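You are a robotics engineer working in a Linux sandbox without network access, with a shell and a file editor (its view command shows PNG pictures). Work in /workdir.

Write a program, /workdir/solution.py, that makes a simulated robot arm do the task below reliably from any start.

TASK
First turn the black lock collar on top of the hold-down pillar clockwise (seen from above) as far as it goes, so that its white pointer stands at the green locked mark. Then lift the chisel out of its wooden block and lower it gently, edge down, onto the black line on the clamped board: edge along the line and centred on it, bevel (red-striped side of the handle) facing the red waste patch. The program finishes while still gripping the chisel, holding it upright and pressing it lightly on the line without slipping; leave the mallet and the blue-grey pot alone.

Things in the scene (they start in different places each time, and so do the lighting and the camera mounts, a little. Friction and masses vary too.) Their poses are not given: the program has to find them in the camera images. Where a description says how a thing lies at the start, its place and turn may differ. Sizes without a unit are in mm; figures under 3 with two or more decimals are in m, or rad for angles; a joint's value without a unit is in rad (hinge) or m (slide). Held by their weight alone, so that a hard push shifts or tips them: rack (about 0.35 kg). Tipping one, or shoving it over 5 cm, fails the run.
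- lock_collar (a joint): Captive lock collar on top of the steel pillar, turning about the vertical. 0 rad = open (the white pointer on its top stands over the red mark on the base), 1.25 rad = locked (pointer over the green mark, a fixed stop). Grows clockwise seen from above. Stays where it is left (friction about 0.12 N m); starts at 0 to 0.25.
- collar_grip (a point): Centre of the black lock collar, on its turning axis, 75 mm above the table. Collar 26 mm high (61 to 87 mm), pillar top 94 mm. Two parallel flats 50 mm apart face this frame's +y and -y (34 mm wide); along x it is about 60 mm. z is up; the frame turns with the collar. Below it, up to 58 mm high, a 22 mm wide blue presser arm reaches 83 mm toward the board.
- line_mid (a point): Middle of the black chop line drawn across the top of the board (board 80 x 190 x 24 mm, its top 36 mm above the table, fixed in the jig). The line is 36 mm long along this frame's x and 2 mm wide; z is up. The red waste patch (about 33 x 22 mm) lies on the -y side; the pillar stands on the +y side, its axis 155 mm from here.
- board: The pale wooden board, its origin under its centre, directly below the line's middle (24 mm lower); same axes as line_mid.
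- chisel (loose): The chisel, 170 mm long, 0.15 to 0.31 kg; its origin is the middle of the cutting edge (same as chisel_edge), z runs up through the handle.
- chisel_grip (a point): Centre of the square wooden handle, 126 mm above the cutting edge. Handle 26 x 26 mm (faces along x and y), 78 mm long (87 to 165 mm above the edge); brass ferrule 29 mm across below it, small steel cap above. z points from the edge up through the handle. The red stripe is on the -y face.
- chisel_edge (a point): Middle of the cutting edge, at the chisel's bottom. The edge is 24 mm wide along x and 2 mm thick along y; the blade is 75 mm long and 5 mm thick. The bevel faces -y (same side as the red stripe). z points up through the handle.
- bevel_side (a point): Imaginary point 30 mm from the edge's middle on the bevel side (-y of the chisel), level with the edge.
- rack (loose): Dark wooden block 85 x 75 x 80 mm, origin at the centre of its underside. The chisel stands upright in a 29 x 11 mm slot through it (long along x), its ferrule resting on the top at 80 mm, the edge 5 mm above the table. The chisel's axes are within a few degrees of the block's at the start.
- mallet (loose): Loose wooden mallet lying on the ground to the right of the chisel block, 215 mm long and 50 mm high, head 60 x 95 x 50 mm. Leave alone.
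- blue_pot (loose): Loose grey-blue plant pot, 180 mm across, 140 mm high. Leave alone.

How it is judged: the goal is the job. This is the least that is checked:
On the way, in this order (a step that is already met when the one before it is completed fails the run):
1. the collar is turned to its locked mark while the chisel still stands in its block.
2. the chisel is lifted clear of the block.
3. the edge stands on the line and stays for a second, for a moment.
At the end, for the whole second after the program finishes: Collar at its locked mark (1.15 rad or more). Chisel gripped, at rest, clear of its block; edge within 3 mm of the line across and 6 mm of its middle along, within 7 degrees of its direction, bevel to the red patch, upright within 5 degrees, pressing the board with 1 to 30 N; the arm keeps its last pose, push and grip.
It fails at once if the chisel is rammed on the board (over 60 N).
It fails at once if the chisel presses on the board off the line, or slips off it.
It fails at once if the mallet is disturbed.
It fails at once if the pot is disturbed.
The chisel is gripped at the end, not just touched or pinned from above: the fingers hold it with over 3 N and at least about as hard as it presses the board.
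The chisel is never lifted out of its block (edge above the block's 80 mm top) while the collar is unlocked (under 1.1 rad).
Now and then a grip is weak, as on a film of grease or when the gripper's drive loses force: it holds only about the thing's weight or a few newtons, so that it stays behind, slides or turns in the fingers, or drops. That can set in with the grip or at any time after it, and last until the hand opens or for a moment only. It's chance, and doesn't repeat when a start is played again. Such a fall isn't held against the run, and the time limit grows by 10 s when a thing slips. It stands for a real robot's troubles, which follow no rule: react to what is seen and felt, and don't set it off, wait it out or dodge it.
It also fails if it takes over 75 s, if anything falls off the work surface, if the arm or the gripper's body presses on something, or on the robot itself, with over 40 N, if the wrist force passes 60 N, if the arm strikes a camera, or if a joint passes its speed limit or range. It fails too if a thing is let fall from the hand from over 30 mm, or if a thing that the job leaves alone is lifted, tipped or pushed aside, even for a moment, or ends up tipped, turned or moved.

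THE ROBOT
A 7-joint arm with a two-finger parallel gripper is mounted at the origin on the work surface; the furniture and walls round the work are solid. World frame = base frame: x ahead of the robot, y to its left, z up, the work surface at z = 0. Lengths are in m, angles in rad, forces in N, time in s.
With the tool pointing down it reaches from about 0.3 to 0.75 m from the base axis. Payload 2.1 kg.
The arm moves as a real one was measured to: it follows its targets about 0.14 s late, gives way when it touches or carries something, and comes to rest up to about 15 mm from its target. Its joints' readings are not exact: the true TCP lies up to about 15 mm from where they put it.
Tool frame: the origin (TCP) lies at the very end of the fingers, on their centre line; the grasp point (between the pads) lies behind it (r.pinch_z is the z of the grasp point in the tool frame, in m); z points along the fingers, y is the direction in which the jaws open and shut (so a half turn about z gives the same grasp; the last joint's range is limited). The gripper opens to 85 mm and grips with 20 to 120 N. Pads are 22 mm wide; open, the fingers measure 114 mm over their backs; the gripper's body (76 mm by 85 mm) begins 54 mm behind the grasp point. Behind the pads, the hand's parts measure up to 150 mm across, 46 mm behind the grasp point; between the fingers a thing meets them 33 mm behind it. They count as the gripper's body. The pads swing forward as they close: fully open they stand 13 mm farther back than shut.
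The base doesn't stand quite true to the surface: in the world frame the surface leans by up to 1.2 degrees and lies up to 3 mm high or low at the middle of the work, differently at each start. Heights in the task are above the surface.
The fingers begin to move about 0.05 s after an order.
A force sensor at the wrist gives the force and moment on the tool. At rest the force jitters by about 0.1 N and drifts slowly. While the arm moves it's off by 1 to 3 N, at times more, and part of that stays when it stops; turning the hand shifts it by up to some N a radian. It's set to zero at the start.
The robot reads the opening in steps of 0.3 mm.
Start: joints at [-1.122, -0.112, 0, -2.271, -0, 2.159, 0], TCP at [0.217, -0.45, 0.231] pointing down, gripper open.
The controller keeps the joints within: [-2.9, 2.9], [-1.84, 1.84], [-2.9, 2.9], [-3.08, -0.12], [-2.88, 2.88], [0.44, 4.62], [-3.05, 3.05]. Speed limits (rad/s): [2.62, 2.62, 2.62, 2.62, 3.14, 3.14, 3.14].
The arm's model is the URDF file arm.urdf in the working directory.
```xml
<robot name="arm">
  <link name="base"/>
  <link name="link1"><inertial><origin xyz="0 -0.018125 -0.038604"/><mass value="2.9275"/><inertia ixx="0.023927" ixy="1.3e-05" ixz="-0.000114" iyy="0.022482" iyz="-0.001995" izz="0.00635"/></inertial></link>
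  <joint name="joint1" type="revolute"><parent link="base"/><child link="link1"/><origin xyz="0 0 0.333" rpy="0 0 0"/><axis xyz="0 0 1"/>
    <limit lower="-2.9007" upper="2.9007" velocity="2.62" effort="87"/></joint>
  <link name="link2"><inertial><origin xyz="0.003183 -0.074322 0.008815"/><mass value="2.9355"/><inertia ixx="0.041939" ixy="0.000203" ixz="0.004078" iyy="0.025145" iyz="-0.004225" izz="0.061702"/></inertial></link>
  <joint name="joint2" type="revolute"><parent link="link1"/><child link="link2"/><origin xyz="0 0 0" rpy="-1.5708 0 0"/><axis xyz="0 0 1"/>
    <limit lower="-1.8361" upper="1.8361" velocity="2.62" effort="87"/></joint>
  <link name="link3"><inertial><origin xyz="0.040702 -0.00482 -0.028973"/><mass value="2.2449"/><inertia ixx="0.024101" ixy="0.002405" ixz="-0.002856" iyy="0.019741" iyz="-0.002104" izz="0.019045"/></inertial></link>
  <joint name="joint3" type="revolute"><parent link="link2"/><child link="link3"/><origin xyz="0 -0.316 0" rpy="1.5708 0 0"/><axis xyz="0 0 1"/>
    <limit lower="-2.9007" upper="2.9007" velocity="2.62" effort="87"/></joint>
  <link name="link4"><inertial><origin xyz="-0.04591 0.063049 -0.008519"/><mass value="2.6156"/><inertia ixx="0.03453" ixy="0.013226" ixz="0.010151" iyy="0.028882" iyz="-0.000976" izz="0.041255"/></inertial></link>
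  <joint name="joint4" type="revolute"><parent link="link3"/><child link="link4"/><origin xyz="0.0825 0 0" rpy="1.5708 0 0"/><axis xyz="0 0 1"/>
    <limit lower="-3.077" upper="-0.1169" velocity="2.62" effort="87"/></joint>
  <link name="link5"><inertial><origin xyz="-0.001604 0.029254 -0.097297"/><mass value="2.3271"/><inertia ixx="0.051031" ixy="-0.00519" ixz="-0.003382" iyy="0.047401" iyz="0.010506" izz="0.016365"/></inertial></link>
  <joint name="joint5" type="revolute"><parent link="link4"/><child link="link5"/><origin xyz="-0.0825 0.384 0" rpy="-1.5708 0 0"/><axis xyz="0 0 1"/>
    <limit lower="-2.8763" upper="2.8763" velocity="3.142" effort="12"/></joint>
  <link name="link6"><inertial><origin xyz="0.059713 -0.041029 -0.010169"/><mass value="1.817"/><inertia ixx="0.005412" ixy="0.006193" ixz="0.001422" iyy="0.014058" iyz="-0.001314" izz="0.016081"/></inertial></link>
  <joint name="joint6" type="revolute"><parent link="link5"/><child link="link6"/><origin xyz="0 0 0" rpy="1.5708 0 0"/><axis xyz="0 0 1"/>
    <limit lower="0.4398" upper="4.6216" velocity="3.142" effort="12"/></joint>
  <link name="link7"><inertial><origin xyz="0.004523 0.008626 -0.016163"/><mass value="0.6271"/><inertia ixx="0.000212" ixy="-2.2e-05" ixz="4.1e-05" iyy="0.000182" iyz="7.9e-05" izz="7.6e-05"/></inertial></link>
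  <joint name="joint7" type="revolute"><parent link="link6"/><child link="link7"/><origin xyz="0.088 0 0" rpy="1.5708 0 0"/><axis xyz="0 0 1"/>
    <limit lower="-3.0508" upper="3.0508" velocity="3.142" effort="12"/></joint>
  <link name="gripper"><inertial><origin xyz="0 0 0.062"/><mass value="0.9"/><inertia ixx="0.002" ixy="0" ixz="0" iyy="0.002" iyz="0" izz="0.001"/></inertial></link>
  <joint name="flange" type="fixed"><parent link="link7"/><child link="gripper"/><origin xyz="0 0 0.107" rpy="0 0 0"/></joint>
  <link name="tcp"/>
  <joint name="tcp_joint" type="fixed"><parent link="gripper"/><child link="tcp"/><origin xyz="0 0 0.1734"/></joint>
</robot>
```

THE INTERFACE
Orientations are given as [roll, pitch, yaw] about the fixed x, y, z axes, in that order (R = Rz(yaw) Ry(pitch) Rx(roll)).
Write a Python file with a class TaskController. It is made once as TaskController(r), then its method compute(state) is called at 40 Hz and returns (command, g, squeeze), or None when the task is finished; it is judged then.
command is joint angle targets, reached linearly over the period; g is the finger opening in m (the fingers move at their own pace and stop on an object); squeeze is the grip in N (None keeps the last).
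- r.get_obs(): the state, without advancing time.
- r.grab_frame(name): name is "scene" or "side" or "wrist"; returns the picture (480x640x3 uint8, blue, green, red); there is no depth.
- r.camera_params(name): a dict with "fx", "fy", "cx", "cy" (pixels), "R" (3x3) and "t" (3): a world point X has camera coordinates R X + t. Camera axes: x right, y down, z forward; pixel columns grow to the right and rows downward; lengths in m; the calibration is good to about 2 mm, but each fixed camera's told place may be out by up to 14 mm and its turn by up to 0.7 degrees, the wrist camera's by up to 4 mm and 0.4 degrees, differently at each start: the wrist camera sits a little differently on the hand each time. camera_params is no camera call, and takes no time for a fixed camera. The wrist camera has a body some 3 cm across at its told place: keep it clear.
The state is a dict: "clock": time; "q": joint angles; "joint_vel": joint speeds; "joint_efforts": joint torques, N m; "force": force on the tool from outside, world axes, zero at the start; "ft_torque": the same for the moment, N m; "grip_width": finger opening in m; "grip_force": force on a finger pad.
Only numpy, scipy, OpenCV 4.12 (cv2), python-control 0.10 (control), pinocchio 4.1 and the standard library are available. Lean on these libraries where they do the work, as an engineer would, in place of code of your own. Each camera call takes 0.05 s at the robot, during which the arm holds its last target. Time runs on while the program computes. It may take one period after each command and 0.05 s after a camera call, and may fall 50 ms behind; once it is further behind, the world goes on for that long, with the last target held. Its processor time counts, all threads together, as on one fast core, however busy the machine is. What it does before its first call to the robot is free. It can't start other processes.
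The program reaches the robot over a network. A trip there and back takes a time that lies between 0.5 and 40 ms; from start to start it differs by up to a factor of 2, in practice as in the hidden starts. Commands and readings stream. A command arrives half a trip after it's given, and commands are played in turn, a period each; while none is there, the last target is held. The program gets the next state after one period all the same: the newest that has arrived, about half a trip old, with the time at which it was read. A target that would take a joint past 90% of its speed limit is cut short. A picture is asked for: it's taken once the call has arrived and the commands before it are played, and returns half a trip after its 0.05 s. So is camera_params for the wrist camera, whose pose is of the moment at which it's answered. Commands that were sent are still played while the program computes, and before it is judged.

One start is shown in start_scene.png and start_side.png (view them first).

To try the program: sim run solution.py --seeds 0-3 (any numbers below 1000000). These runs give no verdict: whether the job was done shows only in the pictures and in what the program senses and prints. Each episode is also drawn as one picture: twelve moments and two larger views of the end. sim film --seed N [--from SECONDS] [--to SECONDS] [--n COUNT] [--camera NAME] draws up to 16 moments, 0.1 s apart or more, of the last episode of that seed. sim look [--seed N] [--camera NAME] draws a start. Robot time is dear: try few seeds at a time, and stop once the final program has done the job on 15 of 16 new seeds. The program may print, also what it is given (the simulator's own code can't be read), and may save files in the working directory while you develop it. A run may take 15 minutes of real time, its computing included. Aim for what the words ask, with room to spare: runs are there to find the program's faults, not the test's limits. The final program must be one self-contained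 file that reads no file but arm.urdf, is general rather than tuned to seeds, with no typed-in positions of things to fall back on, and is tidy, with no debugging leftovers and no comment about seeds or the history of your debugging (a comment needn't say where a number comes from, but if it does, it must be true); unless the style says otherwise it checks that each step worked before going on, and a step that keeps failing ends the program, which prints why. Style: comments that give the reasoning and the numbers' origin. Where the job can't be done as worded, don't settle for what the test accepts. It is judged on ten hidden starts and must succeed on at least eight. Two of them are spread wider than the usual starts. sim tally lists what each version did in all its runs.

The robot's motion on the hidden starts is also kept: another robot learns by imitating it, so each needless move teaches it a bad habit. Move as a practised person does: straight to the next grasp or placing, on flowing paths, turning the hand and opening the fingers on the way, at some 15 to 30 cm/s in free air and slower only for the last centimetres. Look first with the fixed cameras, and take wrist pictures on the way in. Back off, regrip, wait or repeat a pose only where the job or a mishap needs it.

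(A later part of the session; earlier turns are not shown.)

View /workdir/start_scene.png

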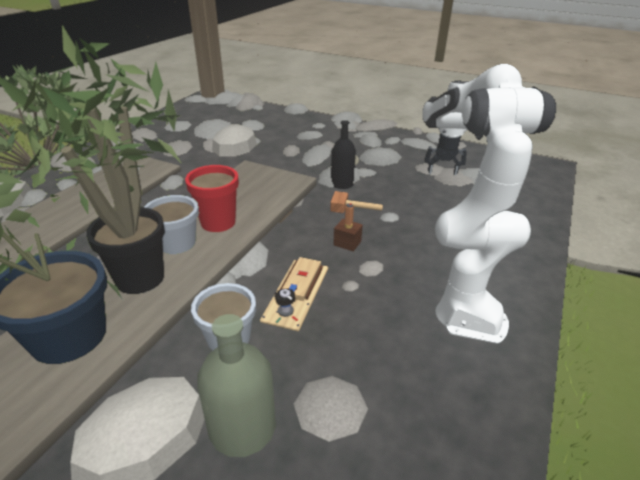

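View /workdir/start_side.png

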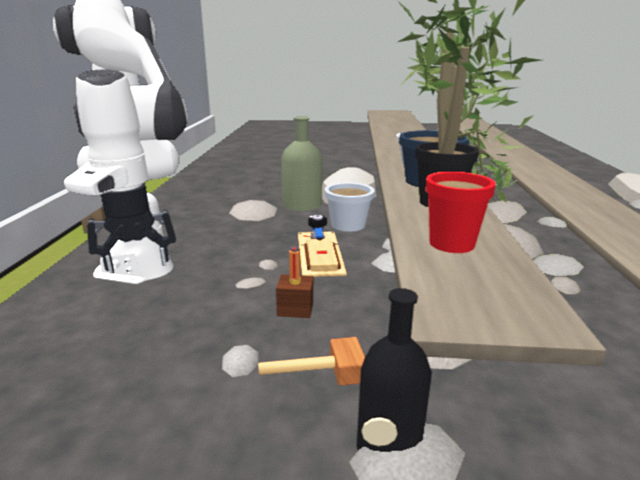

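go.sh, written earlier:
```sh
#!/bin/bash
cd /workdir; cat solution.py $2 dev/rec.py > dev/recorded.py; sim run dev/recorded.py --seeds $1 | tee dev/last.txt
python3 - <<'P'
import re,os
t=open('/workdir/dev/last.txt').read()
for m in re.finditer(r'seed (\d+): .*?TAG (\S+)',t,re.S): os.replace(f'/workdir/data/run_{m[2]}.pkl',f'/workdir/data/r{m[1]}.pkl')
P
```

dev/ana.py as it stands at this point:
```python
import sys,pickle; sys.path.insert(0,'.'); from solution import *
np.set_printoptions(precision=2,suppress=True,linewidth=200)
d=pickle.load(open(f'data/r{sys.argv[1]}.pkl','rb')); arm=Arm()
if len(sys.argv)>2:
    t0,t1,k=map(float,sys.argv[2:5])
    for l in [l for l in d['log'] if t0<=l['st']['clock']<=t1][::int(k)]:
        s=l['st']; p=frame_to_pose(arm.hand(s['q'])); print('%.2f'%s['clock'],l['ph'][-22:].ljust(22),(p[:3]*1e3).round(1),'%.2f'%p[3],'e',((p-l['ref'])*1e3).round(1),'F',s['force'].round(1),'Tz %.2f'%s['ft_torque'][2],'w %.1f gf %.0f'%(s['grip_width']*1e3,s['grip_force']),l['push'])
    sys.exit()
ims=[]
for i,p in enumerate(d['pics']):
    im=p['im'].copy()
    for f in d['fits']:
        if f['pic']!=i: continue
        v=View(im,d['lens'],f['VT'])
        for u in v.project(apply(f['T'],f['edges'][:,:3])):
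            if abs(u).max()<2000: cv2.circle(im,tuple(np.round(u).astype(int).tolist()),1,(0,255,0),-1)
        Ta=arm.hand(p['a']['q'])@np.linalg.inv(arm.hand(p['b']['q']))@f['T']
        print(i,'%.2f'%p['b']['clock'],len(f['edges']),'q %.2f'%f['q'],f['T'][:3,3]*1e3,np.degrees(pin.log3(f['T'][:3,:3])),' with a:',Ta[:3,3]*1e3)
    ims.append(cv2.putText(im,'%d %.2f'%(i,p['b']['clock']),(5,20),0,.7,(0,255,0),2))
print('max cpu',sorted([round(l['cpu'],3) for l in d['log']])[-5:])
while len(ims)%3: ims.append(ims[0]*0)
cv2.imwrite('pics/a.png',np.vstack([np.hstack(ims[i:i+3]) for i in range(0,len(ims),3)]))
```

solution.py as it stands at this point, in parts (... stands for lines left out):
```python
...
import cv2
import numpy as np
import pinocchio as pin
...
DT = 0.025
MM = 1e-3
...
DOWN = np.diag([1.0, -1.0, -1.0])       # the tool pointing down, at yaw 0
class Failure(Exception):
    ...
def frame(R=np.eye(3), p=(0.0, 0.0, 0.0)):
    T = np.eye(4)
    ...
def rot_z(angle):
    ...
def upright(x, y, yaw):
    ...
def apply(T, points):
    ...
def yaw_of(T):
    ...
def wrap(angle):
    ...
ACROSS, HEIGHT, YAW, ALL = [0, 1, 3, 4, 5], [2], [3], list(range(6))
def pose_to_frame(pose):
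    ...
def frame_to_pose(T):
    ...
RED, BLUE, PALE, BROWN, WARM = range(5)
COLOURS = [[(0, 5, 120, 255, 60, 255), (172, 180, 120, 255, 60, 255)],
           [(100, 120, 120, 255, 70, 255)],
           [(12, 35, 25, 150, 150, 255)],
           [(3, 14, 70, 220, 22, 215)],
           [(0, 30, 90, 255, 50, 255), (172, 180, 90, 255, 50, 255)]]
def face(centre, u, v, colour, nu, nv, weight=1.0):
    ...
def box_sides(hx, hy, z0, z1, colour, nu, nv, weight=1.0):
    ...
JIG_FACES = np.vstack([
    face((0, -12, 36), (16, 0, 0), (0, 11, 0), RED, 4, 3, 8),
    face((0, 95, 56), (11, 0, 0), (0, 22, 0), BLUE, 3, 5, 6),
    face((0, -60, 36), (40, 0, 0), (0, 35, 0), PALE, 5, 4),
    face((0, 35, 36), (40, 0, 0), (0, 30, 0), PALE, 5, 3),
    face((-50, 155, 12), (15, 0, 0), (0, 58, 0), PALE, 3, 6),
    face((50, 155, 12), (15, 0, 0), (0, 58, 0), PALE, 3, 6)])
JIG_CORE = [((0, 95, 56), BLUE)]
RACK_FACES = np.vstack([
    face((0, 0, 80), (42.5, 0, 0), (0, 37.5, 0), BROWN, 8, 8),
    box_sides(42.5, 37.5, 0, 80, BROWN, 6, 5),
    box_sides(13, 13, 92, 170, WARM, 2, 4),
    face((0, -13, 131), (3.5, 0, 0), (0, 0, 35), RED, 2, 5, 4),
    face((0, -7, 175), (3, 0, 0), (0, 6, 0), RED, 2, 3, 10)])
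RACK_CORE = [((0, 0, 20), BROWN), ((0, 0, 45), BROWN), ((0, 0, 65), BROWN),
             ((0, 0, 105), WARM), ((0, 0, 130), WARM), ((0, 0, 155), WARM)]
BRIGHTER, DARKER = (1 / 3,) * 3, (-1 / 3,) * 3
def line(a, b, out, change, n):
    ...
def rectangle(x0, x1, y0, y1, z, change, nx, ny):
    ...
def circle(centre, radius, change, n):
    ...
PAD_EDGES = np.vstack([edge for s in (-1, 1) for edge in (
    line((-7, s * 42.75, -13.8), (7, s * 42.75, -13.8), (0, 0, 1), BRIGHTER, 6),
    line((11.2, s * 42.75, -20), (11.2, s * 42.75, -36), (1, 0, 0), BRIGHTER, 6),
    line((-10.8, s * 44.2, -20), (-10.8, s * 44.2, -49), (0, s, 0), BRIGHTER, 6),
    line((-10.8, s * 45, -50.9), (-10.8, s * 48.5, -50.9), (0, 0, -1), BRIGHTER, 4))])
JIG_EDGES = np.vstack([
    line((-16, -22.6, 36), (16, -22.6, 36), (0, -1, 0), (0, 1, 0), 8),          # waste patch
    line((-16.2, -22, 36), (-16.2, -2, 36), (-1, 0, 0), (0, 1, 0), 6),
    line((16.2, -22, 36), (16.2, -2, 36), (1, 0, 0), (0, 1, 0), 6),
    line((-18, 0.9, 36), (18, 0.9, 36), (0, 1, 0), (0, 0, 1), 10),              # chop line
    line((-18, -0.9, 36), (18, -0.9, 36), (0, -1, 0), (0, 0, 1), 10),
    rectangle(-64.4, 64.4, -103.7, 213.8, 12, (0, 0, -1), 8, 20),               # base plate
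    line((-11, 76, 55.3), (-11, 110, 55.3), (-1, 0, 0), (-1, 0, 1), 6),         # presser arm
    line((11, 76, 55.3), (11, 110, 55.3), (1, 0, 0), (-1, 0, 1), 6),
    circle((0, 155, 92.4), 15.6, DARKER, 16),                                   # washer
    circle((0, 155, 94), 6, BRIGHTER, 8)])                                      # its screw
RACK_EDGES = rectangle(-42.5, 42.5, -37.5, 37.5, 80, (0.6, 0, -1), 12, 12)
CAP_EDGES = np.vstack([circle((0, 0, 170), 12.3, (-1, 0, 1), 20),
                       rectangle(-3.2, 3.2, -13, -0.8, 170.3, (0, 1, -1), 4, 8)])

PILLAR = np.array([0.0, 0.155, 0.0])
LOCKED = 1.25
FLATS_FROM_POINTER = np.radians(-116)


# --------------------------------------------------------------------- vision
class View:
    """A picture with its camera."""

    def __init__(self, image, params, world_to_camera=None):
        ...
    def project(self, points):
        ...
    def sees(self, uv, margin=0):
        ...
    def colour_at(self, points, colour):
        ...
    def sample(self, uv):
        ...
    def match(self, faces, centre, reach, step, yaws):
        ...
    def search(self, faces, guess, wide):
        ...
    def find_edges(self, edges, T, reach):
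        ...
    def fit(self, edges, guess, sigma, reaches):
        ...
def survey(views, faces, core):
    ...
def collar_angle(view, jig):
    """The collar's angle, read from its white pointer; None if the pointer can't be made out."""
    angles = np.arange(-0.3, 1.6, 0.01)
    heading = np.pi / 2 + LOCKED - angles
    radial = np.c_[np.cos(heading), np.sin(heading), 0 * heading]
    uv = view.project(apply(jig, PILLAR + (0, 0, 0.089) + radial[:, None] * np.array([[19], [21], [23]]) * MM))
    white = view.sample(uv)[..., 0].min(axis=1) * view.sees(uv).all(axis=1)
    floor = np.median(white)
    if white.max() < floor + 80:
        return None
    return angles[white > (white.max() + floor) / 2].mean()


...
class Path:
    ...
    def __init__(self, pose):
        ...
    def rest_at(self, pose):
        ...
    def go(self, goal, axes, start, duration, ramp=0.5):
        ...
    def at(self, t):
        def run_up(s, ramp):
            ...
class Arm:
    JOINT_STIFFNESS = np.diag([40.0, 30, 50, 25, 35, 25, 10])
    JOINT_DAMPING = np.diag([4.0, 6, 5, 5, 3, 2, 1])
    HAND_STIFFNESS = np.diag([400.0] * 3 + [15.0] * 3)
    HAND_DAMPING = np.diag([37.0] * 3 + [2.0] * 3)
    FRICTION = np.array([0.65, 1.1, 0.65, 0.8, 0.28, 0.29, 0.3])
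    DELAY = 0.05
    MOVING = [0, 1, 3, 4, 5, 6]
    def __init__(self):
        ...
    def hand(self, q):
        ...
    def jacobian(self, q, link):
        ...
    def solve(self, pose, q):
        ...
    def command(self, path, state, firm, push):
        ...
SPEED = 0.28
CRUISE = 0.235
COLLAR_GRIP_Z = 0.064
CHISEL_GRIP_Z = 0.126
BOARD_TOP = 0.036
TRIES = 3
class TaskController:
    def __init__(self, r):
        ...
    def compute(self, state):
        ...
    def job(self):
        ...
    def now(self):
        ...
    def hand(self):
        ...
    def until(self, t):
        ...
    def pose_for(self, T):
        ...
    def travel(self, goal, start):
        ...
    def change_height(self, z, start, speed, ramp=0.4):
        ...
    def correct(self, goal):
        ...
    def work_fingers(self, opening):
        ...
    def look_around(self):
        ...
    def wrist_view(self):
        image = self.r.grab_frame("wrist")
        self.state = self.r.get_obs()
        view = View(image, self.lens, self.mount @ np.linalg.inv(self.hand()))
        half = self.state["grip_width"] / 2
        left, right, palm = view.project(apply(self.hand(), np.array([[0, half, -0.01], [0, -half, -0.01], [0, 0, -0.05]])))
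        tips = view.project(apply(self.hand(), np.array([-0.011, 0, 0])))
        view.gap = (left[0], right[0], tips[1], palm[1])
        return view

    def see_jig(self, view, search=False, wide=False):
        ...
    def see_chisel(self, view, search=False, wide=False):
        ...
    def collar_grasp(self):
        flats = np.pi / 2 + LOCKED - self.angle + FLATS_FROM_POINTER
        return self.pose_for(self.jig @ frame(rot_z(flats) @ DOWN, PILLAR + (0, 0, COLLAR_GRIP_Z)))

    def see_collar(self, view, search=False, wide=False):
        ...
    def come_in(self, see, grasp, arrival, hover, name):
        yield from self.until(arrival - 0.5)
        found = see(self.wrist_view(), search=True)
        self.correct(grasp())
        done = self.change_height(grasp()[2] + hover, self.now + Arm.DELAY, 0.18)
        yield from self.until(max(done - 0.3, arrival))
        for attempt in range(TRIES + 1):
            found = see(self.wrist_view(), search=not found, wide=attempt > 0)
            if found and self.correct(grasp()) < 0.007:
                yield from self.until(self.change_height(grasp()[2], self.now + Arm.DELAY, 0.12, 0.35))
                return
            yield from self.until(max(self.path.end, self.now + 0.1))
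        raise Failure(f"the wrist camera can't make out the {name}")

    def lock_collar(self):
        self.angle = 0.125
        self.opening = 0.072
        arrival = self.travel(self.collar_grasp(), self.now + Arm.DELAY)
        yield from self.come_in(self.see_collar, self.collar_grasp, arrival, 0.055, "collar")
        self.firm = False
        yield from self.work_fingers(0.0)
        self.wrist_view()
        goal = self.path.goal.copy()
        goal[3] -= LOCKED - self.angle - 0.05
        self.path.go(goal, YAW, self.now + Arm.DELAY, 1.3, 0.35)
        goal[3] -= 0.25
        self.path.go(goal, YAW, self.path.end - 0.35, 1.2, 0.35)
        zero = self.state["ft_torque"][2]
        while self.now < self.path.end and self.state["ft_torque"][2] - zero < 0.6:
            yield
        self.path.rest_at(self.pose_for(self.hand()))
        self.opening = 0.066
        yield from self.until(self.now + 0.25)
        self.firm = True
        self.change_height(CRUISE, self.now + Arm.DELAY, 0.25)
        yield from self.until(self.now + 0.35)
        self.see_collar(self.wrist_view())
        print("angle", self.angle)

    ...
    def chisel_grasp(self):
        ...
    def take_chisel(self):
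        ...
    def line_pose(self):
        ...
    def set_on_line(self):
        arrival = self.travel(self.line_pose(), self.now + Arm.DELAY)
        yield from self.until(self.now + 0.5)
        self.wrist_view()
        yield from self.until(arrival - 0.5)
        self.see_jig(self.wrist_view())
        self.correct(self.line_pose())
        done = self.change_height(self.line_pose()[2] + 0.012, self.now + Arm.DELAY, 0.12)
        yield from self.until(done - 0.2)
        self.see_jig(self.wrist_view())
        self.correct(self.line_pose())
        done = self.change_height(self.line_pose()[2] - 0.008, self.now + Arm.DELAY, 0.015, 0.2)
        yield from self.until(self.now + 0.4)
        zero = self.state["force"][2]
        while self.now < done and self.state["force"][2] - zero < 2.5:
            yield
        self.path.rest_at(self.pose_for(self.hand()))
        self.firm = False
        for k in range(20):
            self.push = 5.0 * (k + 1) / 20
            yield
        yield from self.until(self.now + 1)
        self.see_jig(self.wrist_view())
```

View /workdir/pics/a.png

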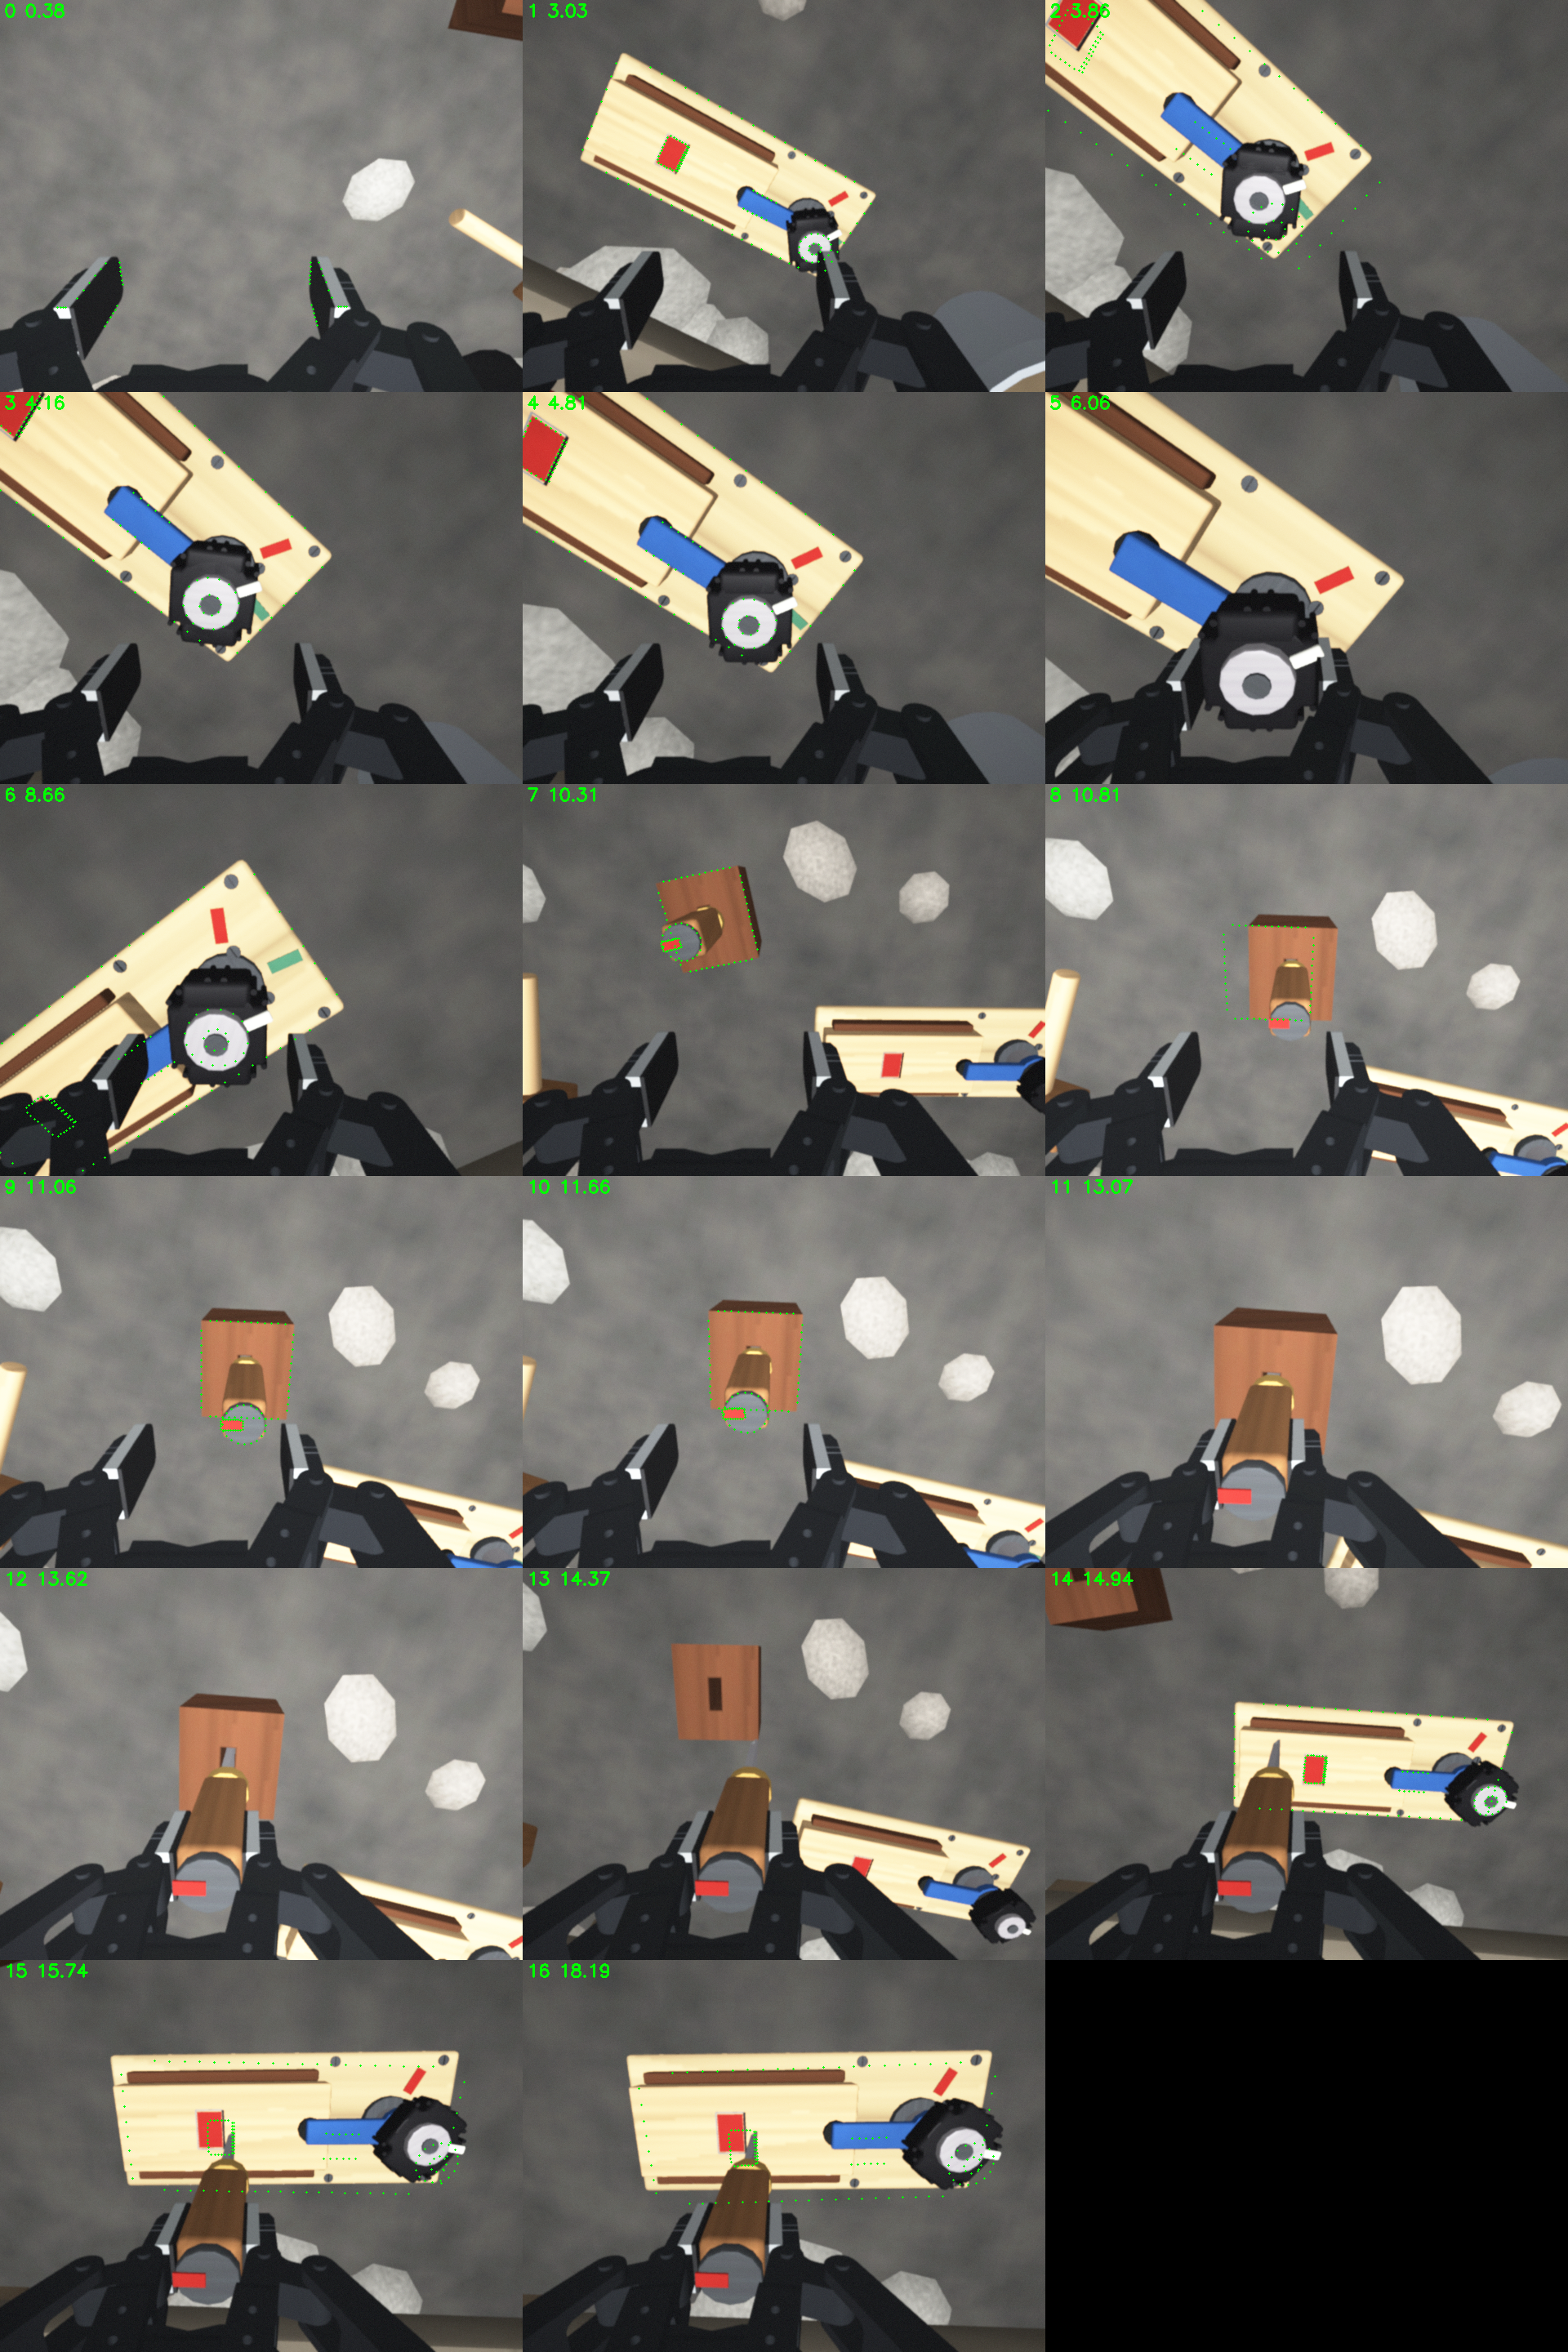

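```bash
cd /workdir; cat > dev/z.py <<'E'
import sys,pickle; sys.path.insert(0,'.'); from solution import *
d=pickle.load(open('data/r3.pkl','rb')); held=d['held']; ims=[]
for i in (14,16):
    im=d['pics'][i]['im']; v=View(im,d['lens'],d['mount']@held)
    S=12; big=cv2.resize(im,None,fx=S,fy=S,interpolation=cv2.INTER_CUBIC)
    P=[(x,y,z) for x in (-12,) for y in (-2.5,2.5) for z in (0,15,30,45,60,75)]+[(12,y,0) for y in (-2.5,2.5)]+[(-13,y,z) for y in (-13,13) for z in (87,100)]+[(-14.5,0,75),(-14.5,0,87)]
    for u in v.project(np.array(P)*MM): cv2.circle(big,tuple(((u+.5)*S).astype(int).tolist()),3,(0,255,0),-1)
    ims.append(big[200*S:280*S,250*S:310*S])
S=4; big=cv2.resize(im,None,fx=S,fy=S,interpolation=cv2.INTER_CUBIC)
for u in v.project(np.vstack([CAP_EDGES[:,:3],np.array(P)*MM,np.array([(-13,y,z) for y in (-13,13) for z in (110,120,165)])*MM])): cv2.circle(big,tuple(((u+.5)*S).astype(int).tolist()),2,(0,255,0),-1)
ims.append(big[200*S:440*S,190*S:310*S])
cv2.imwrite('pics/r.png',np.hstack(ims))
E
python3 dev/z.py
```

View /workdir/pics/r.png

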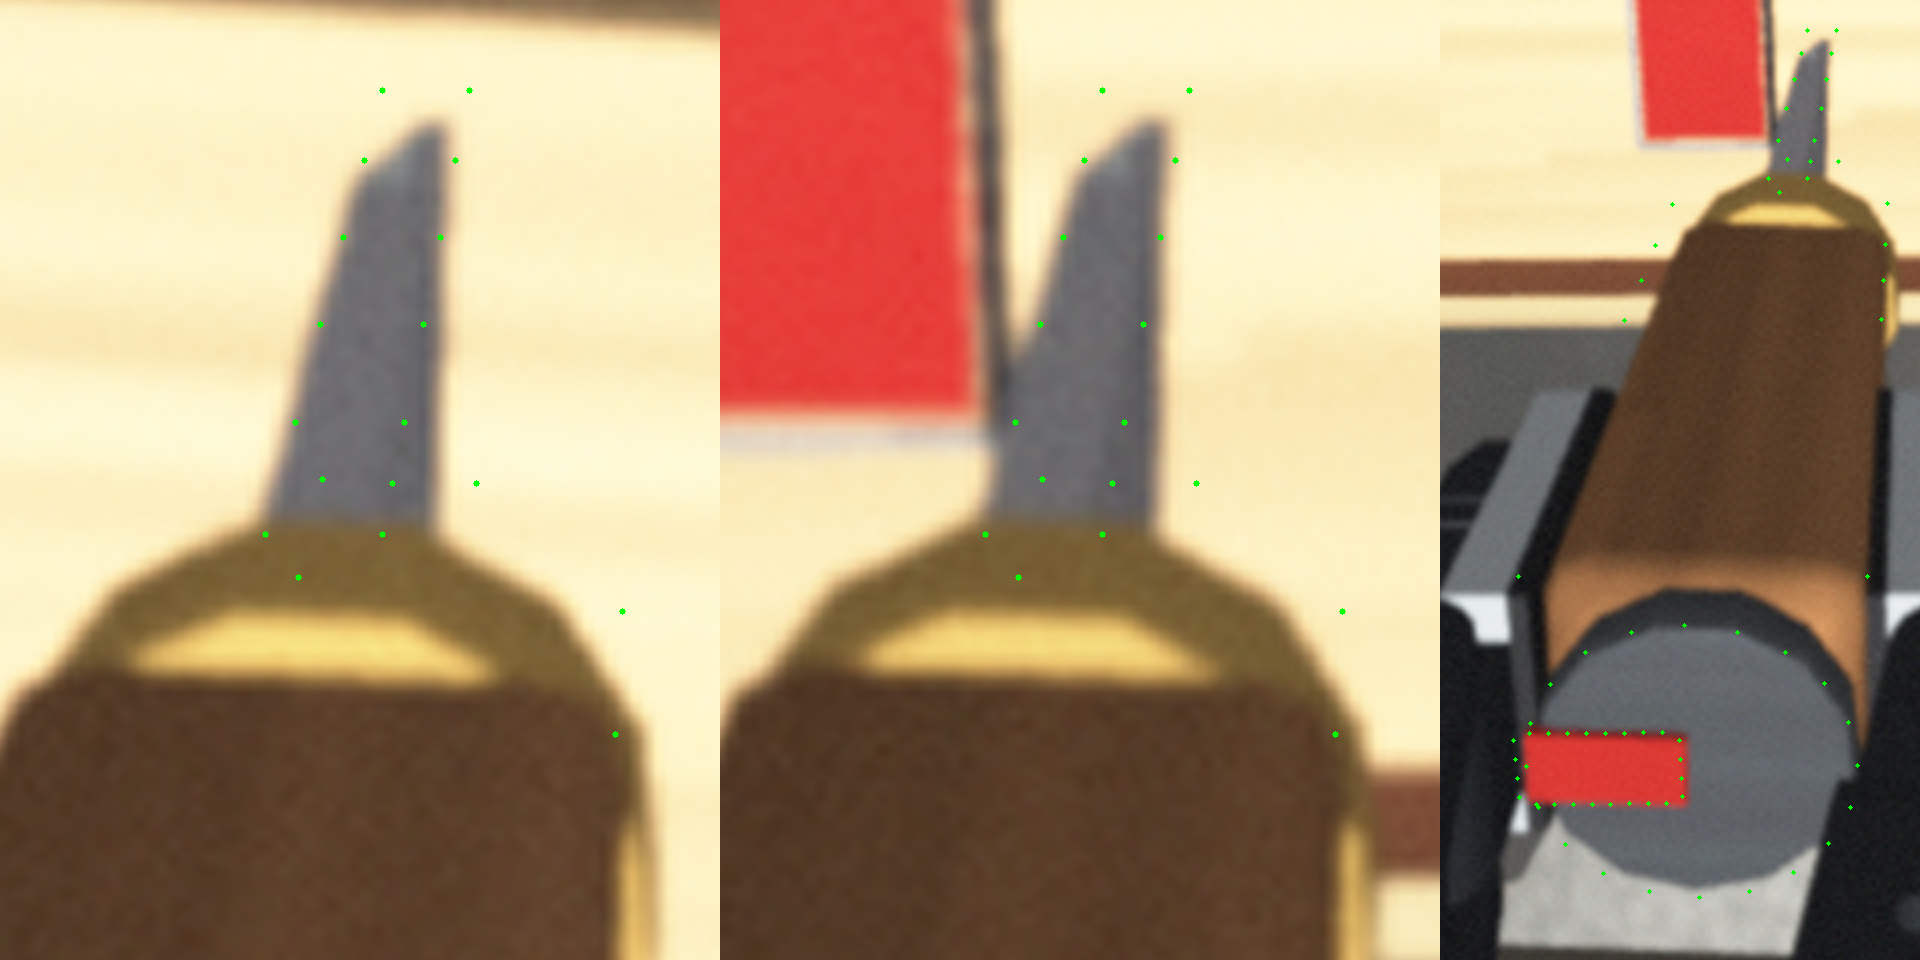

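```bash
cd /workdir; python3 - <<'E'
s=open('solution.py').read()
s=s.replace('''        image = self.r.grab_frame("wrist")
        self.state = self.r.get_obs()
        view = View(image, self.lens, self.mount @ np.linalg.inv(self.hand()))
''','''        before = self.state
        image = self.r.grab_frame("wrist")
        self.state = self.r.get_obs()
        share = 1 - 0.05 / max(self.now - before["clock"], 0.05)
        hand = self.arm.hand(before["q"] + share * (self.state["q"] - before["q"]))
        view = View(image, self.lens, self.mount @ np.linalg.inv(hand))
''')
s=s.replace("apply(self.hand(), np.array(","apply(hand, np.array(")
s=s.replace("FLATS_FROM_POINTER = np.radians(-116)","POINTER_OPEN = 2.65\nFLATS_OPEN = 0.625")
s=s.replace("heading = np.pi / 2 + LOCKED - angles","heading = POINTER_OPEN - angles")
s=s.replace("flats = np.pi / 2 + LOCKED - self.angle + FLATS_FROM_POINTER","flats = FLATS_OPEN - self.angle")
s=s.replace("max(done - 0.3, arrival)","max(done - 0.45, arrival - 0.1)")
s=s.replace("yield from self.until(self.now + 1)","yield from self.until(self.now + 0.4)")
s=s.replace("        self.wrist_view()\n        goal = self","        print('start angle', self.angle, self.path.goal[3])\n        goal = self")
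s=s.replace('print("angle", self.angle)','print("angle", self.angle, self.path.goal[3])')
open('solution.py','w').write(s)
s=open('dev/ana.py').read()
s=s.replace(",' with a:',Ta[:3,3]*1e3","")
open('dev/ana.py','w').write(s)
E
dev/go.sh 0-2; dev/go.sh 4-5;  for i in 0 1 2 4 5; do echo == $i; python3 dev/ana.py $i; done
```

```text
seed 0: ran (17.28 s, 0.23 s of it while the program computed)
  peaks (forces smoothed over 0.04 s; joint_speed as a share of its limit): {'wrist_N': 9.86, 'joint_speed': 0.37}
  printed:
    start angle 0.20000000000000048 0.165416704476669
    angle 1.2300000000000015 -0.8918581027843788
    TAG 0.429457
seed 1: ran (17.8 s, 0.23 s of it while the program computed)
  peaks (forces smoothed over 0.04 s; joint_speed as a share of its limit): {'wrist_N': 14.79, 'joint_speed': 0.38}
  printed:
    start angle 0.07000000000000033 0.8581256776139865
    angle 1.2350000000000012 -0.32637044341235444
    TAG 0.489231
seed 2: ran (17.77 s, 0.23 s of it while the program computed)
  peaks (forces smoothed over 0.04 s; joint_speed as a share of its limit): {'wrist_N': 11.41, 'joint_speed': 0.35}
  printed:
    start angle 0.1450000000000004 0.266972579204094
    angle 1.2250000000000014 -0.8437170638786642
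    TAG 0.445064
seed 0 drawn, picture: /workdir/pics/film_18_0.png
seed 1 drawn, picture: /workdir/pics/film_18_1.png
seed 2 drawn, picture: /workdir/pics/film_18_2.png
3 run
seed 4: ran (16.02 s, 0.23 s of it while the program computed)
  peaks (forces smoothed over 0.04 s; joint_speed as a share of its limit): {'wrist_N': 14.25, 'joint_speed': 0.66}
  printed:
    start angle 0.1450000000000004 0.26289338492363235
    angle 1.230000000000001 -0.8445157125246219
    TAG 0.458533
seed 5: ran (17.0 s, 0.23 s of it while the program computed)
  peaks (forces smoothed over 0.04 s; joint_speed as a share of its limit): {'wrist_N': 15.22, 'joint_speed': 0.4}
  printed:
    start angle 0.010000000000000286 0.5206579244682237
    angle 1.2350000000000012 -0.7268078794533948
    TAG 0.485184
seed 4 drawn, picture: /workdir/pics/film_20_4.png
seed 5 drawn, picture: /workdir/pics/film_20_5.png
2 run
== 0
0 0.39 44 q 1.00 [ 1.9  -1.18 -1.49] [-0.18 -0.05 -0.1 ]
1 3.57 132 q 0.93 [580.03 169.98   6.53] [  0.46   0.18 -14.86]
2 4.22 132 q 0.95 [580.45 170.53   6.09] [  0.73   0.22 -14.87]
3 7.47 132 q 0.76 [580.32 171.89   3.95] [  1.41  -0.04 -14.94]
4 9.34 48 q 0.83 [ 557.31 -161.42    2.45] [ 0.05 -0.1  -3.69]
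4 9.34 44 q 0.67 [ 556.7  -161.16    7.58] [ 0.05 -0.1  -0.21]
5 9.75 48 q 0.85 [ 556.77 -161.18    0.76] [ 0.08 -0.11 -3.72]
5 9.75 44 q 0.70 [ 556.39 -160.99    5.77] [ 0.08 -0.11 -0.66]
9 13.22 132 q 0.88 [577.99 168.5    5.99] [ -0.03   0.14 -14.94]
10 14.00 132 q 0.75 [578.56 170.01   6.  ] [  0.37   0.2  -14.84]
11 15.98 132 q 0.72 [578.08 170.07   5.96] [  0.22   0.32 -14.86]
max cpu [0.008, 0.009, 0.016, 0.018, 0.243]
== 1
0 0.38 44 q 1.00 [ 1.38  2.73 -0.76] [-0.06 -0.04 -0.06]
1 3.52 132 q 0.92 [493.72 219.33   2.21] [-0.13  0.89 17.23]
2 4.19 132 q 0.97 [494.09 220.55   1.3 ] [ 0.    1.07 17.37]
3 7.47 132 q 0.76 [493.33 221.69  -1.43] [ 0.86  0.95 17.26]
4 9.54 48 q 0.83 [ 416.97 -172.96    3.14] [-0.33  0.17 18.16]
4 9.54 44 q 0.82 [ 417.77 -172.28    8.12] [-0.33  0.18 20.78]
5 9.94 48 q 0.85 [ 415.76 -172.75    1.93] [-0.46  0.26 18.03]
5 9.94 44 q 0.80 [ 416.36 -172.54    6.96] [-0.45  0.28 22.95]
9 13.68 132 q 0.85 [491.78 216.52   1.91] [-0.73  0.93 17.13]
10 14.50 132 q 0.74 [492.31 218.19   1.54] [-0.48  0.96 17.24]
11 16.50 132 q 0.70 [491.86 218.31   1.67] [-0.67  1.08 17.24]
max cpu [0.007, 0.008, 0.013, 0.014, 0.236]
== 2
0 0.38 44 q 1.00 [ 2.75 -0.52  0.42] [ 0.19 -0.06  0.16]
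1 3.53 132 q 0.92 [558.52 148.88   4.01] [  1.09  -0.06 -12.05]
2 4.18 132 q 0.97 [558.09 148.25   2.55] [  1.04   0.08 -12.21]
3 7.46 132 q 0.73 [558.28 149.83   1.5 ] [  1.79  -0.34 -12.32]
4 9.53 48 q 0.93 [ 642.43 -263.45   -1.82] [ 0.3  -0.36 -6.85]
4 9.53 44 q 0.00 [ 642.4  -263.47    3.18] [ 0.3  -0.36 -6.85]
5 9.93 48 q 0.83 [ 641.26 -263.27   -3.36] [ 0.22 -0.31 -6.99]
5 9.93 44 q 0.82 [ 640.61 -263.61    1.74] [ 0.21 -0.32 -2.11]
9 13.72 132 q 0.92 [555.5  146.92   3.07] [  0.53  -0.18 -12.31]
10 14.49 132 q 0.73 [556.13 147.57   2.92] [  0.81  -0.1  -12.27]
11 16.47 132 q 0.70 [555.59 147.64   3.05] [  0.41   0.46 -12.22]
max cpu [0.009, 0.013, 0.018, 0.019, 0.23]
== 4
0 0.39 44 q 1.00 [-0.7   0.01  3.17] [-0.09  0.07 -0.12]
1 2.99 132 q 0.93 [541.99   8.13   5.31] [ -0.46   0.61 -12.5 ]
2 3.67 132 q 0.97 [542.87   9.1    4.54] [ -0.17   0.76 -12.44]
3 6.89 132 q 0.74 [542.99  10.62   1.56] [  0.61   0.46 -12.54]
4 8.39 48 q 0.88 [ 502.92 -202.24    5.51] [-0.12  0.07 56.91]
4 8.39 44 q 0.82 [ 503.47 -201.18   10.53] [-0.12  0.07 57.69]
5 8.79 48 q 0.83 [ 501.73 -202.      4.96] [-0.2   0.19 56.85]
5 8.79 44 q 0.77 [ 502.03 -201.79   10.07] [-0.19  0.2  62.  ]
9 12.05 132 q 0.87 [539.18   6.55   5.84] [ -1.11   0.67 -12.54]
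10 12.88 132 q 0.73 [540.28   8.06   4.48] [ -0.57   0.75 -12.58]
11 14.72 132 q 0.69 [539.89   8.18   4.34] [ -0.72   1.06 -12.53]
max cpu [0.006, 0.007, 0.013, 0.017, 0.223]
== 5
0 0.38 44 q 1.00 [-2.9  -0.94  1.91] [0.08 0.07 0.19]
1 3.07 132 q 0.94 [503.57  51.13   2.41] [ 0.82  0.23 -5.49]
2 3.72 132 q 0.98 [504.45  52.4    1.81] [ 0.93  0.32 -5.41]
3 6.99 132 q 0.73 [504.27  54.4   -1.02] [ 1.77  0.06 -5.55]
4 8.99 48 q 0.83 [ 594.29 -302.75   -4.46] [  0.07  -0.04 -23.29]
4 8.99 44 q 0.78 [ 594.09 -303.46    0.54] [  0.07  -0.05 -19.4 ]
5 9.39 48 q 0.83 [ 593.44 -302.83   -5.1 ] [  0.15  -0.11 -23.32]
5 9.39 44 q 0.84 [ 593.42 -303.49   -0.14] [  0.15  -0.12 -19.46]
9 12.97 132 q 0.90 [500.97  49.38   1.53] [ 0.28  0.2  -5.61]
10 13.75 132 q 0.72 [501.72  51.21   1.23] [ 0.58  0.63 -5.45]
11 15.70 132 q 0.70 [501.43  51.4    1.33] [ 0.42  0.67 -5.52]
max cpu [0.007, 0.008, 0.014, 0.015, 0.231]
```

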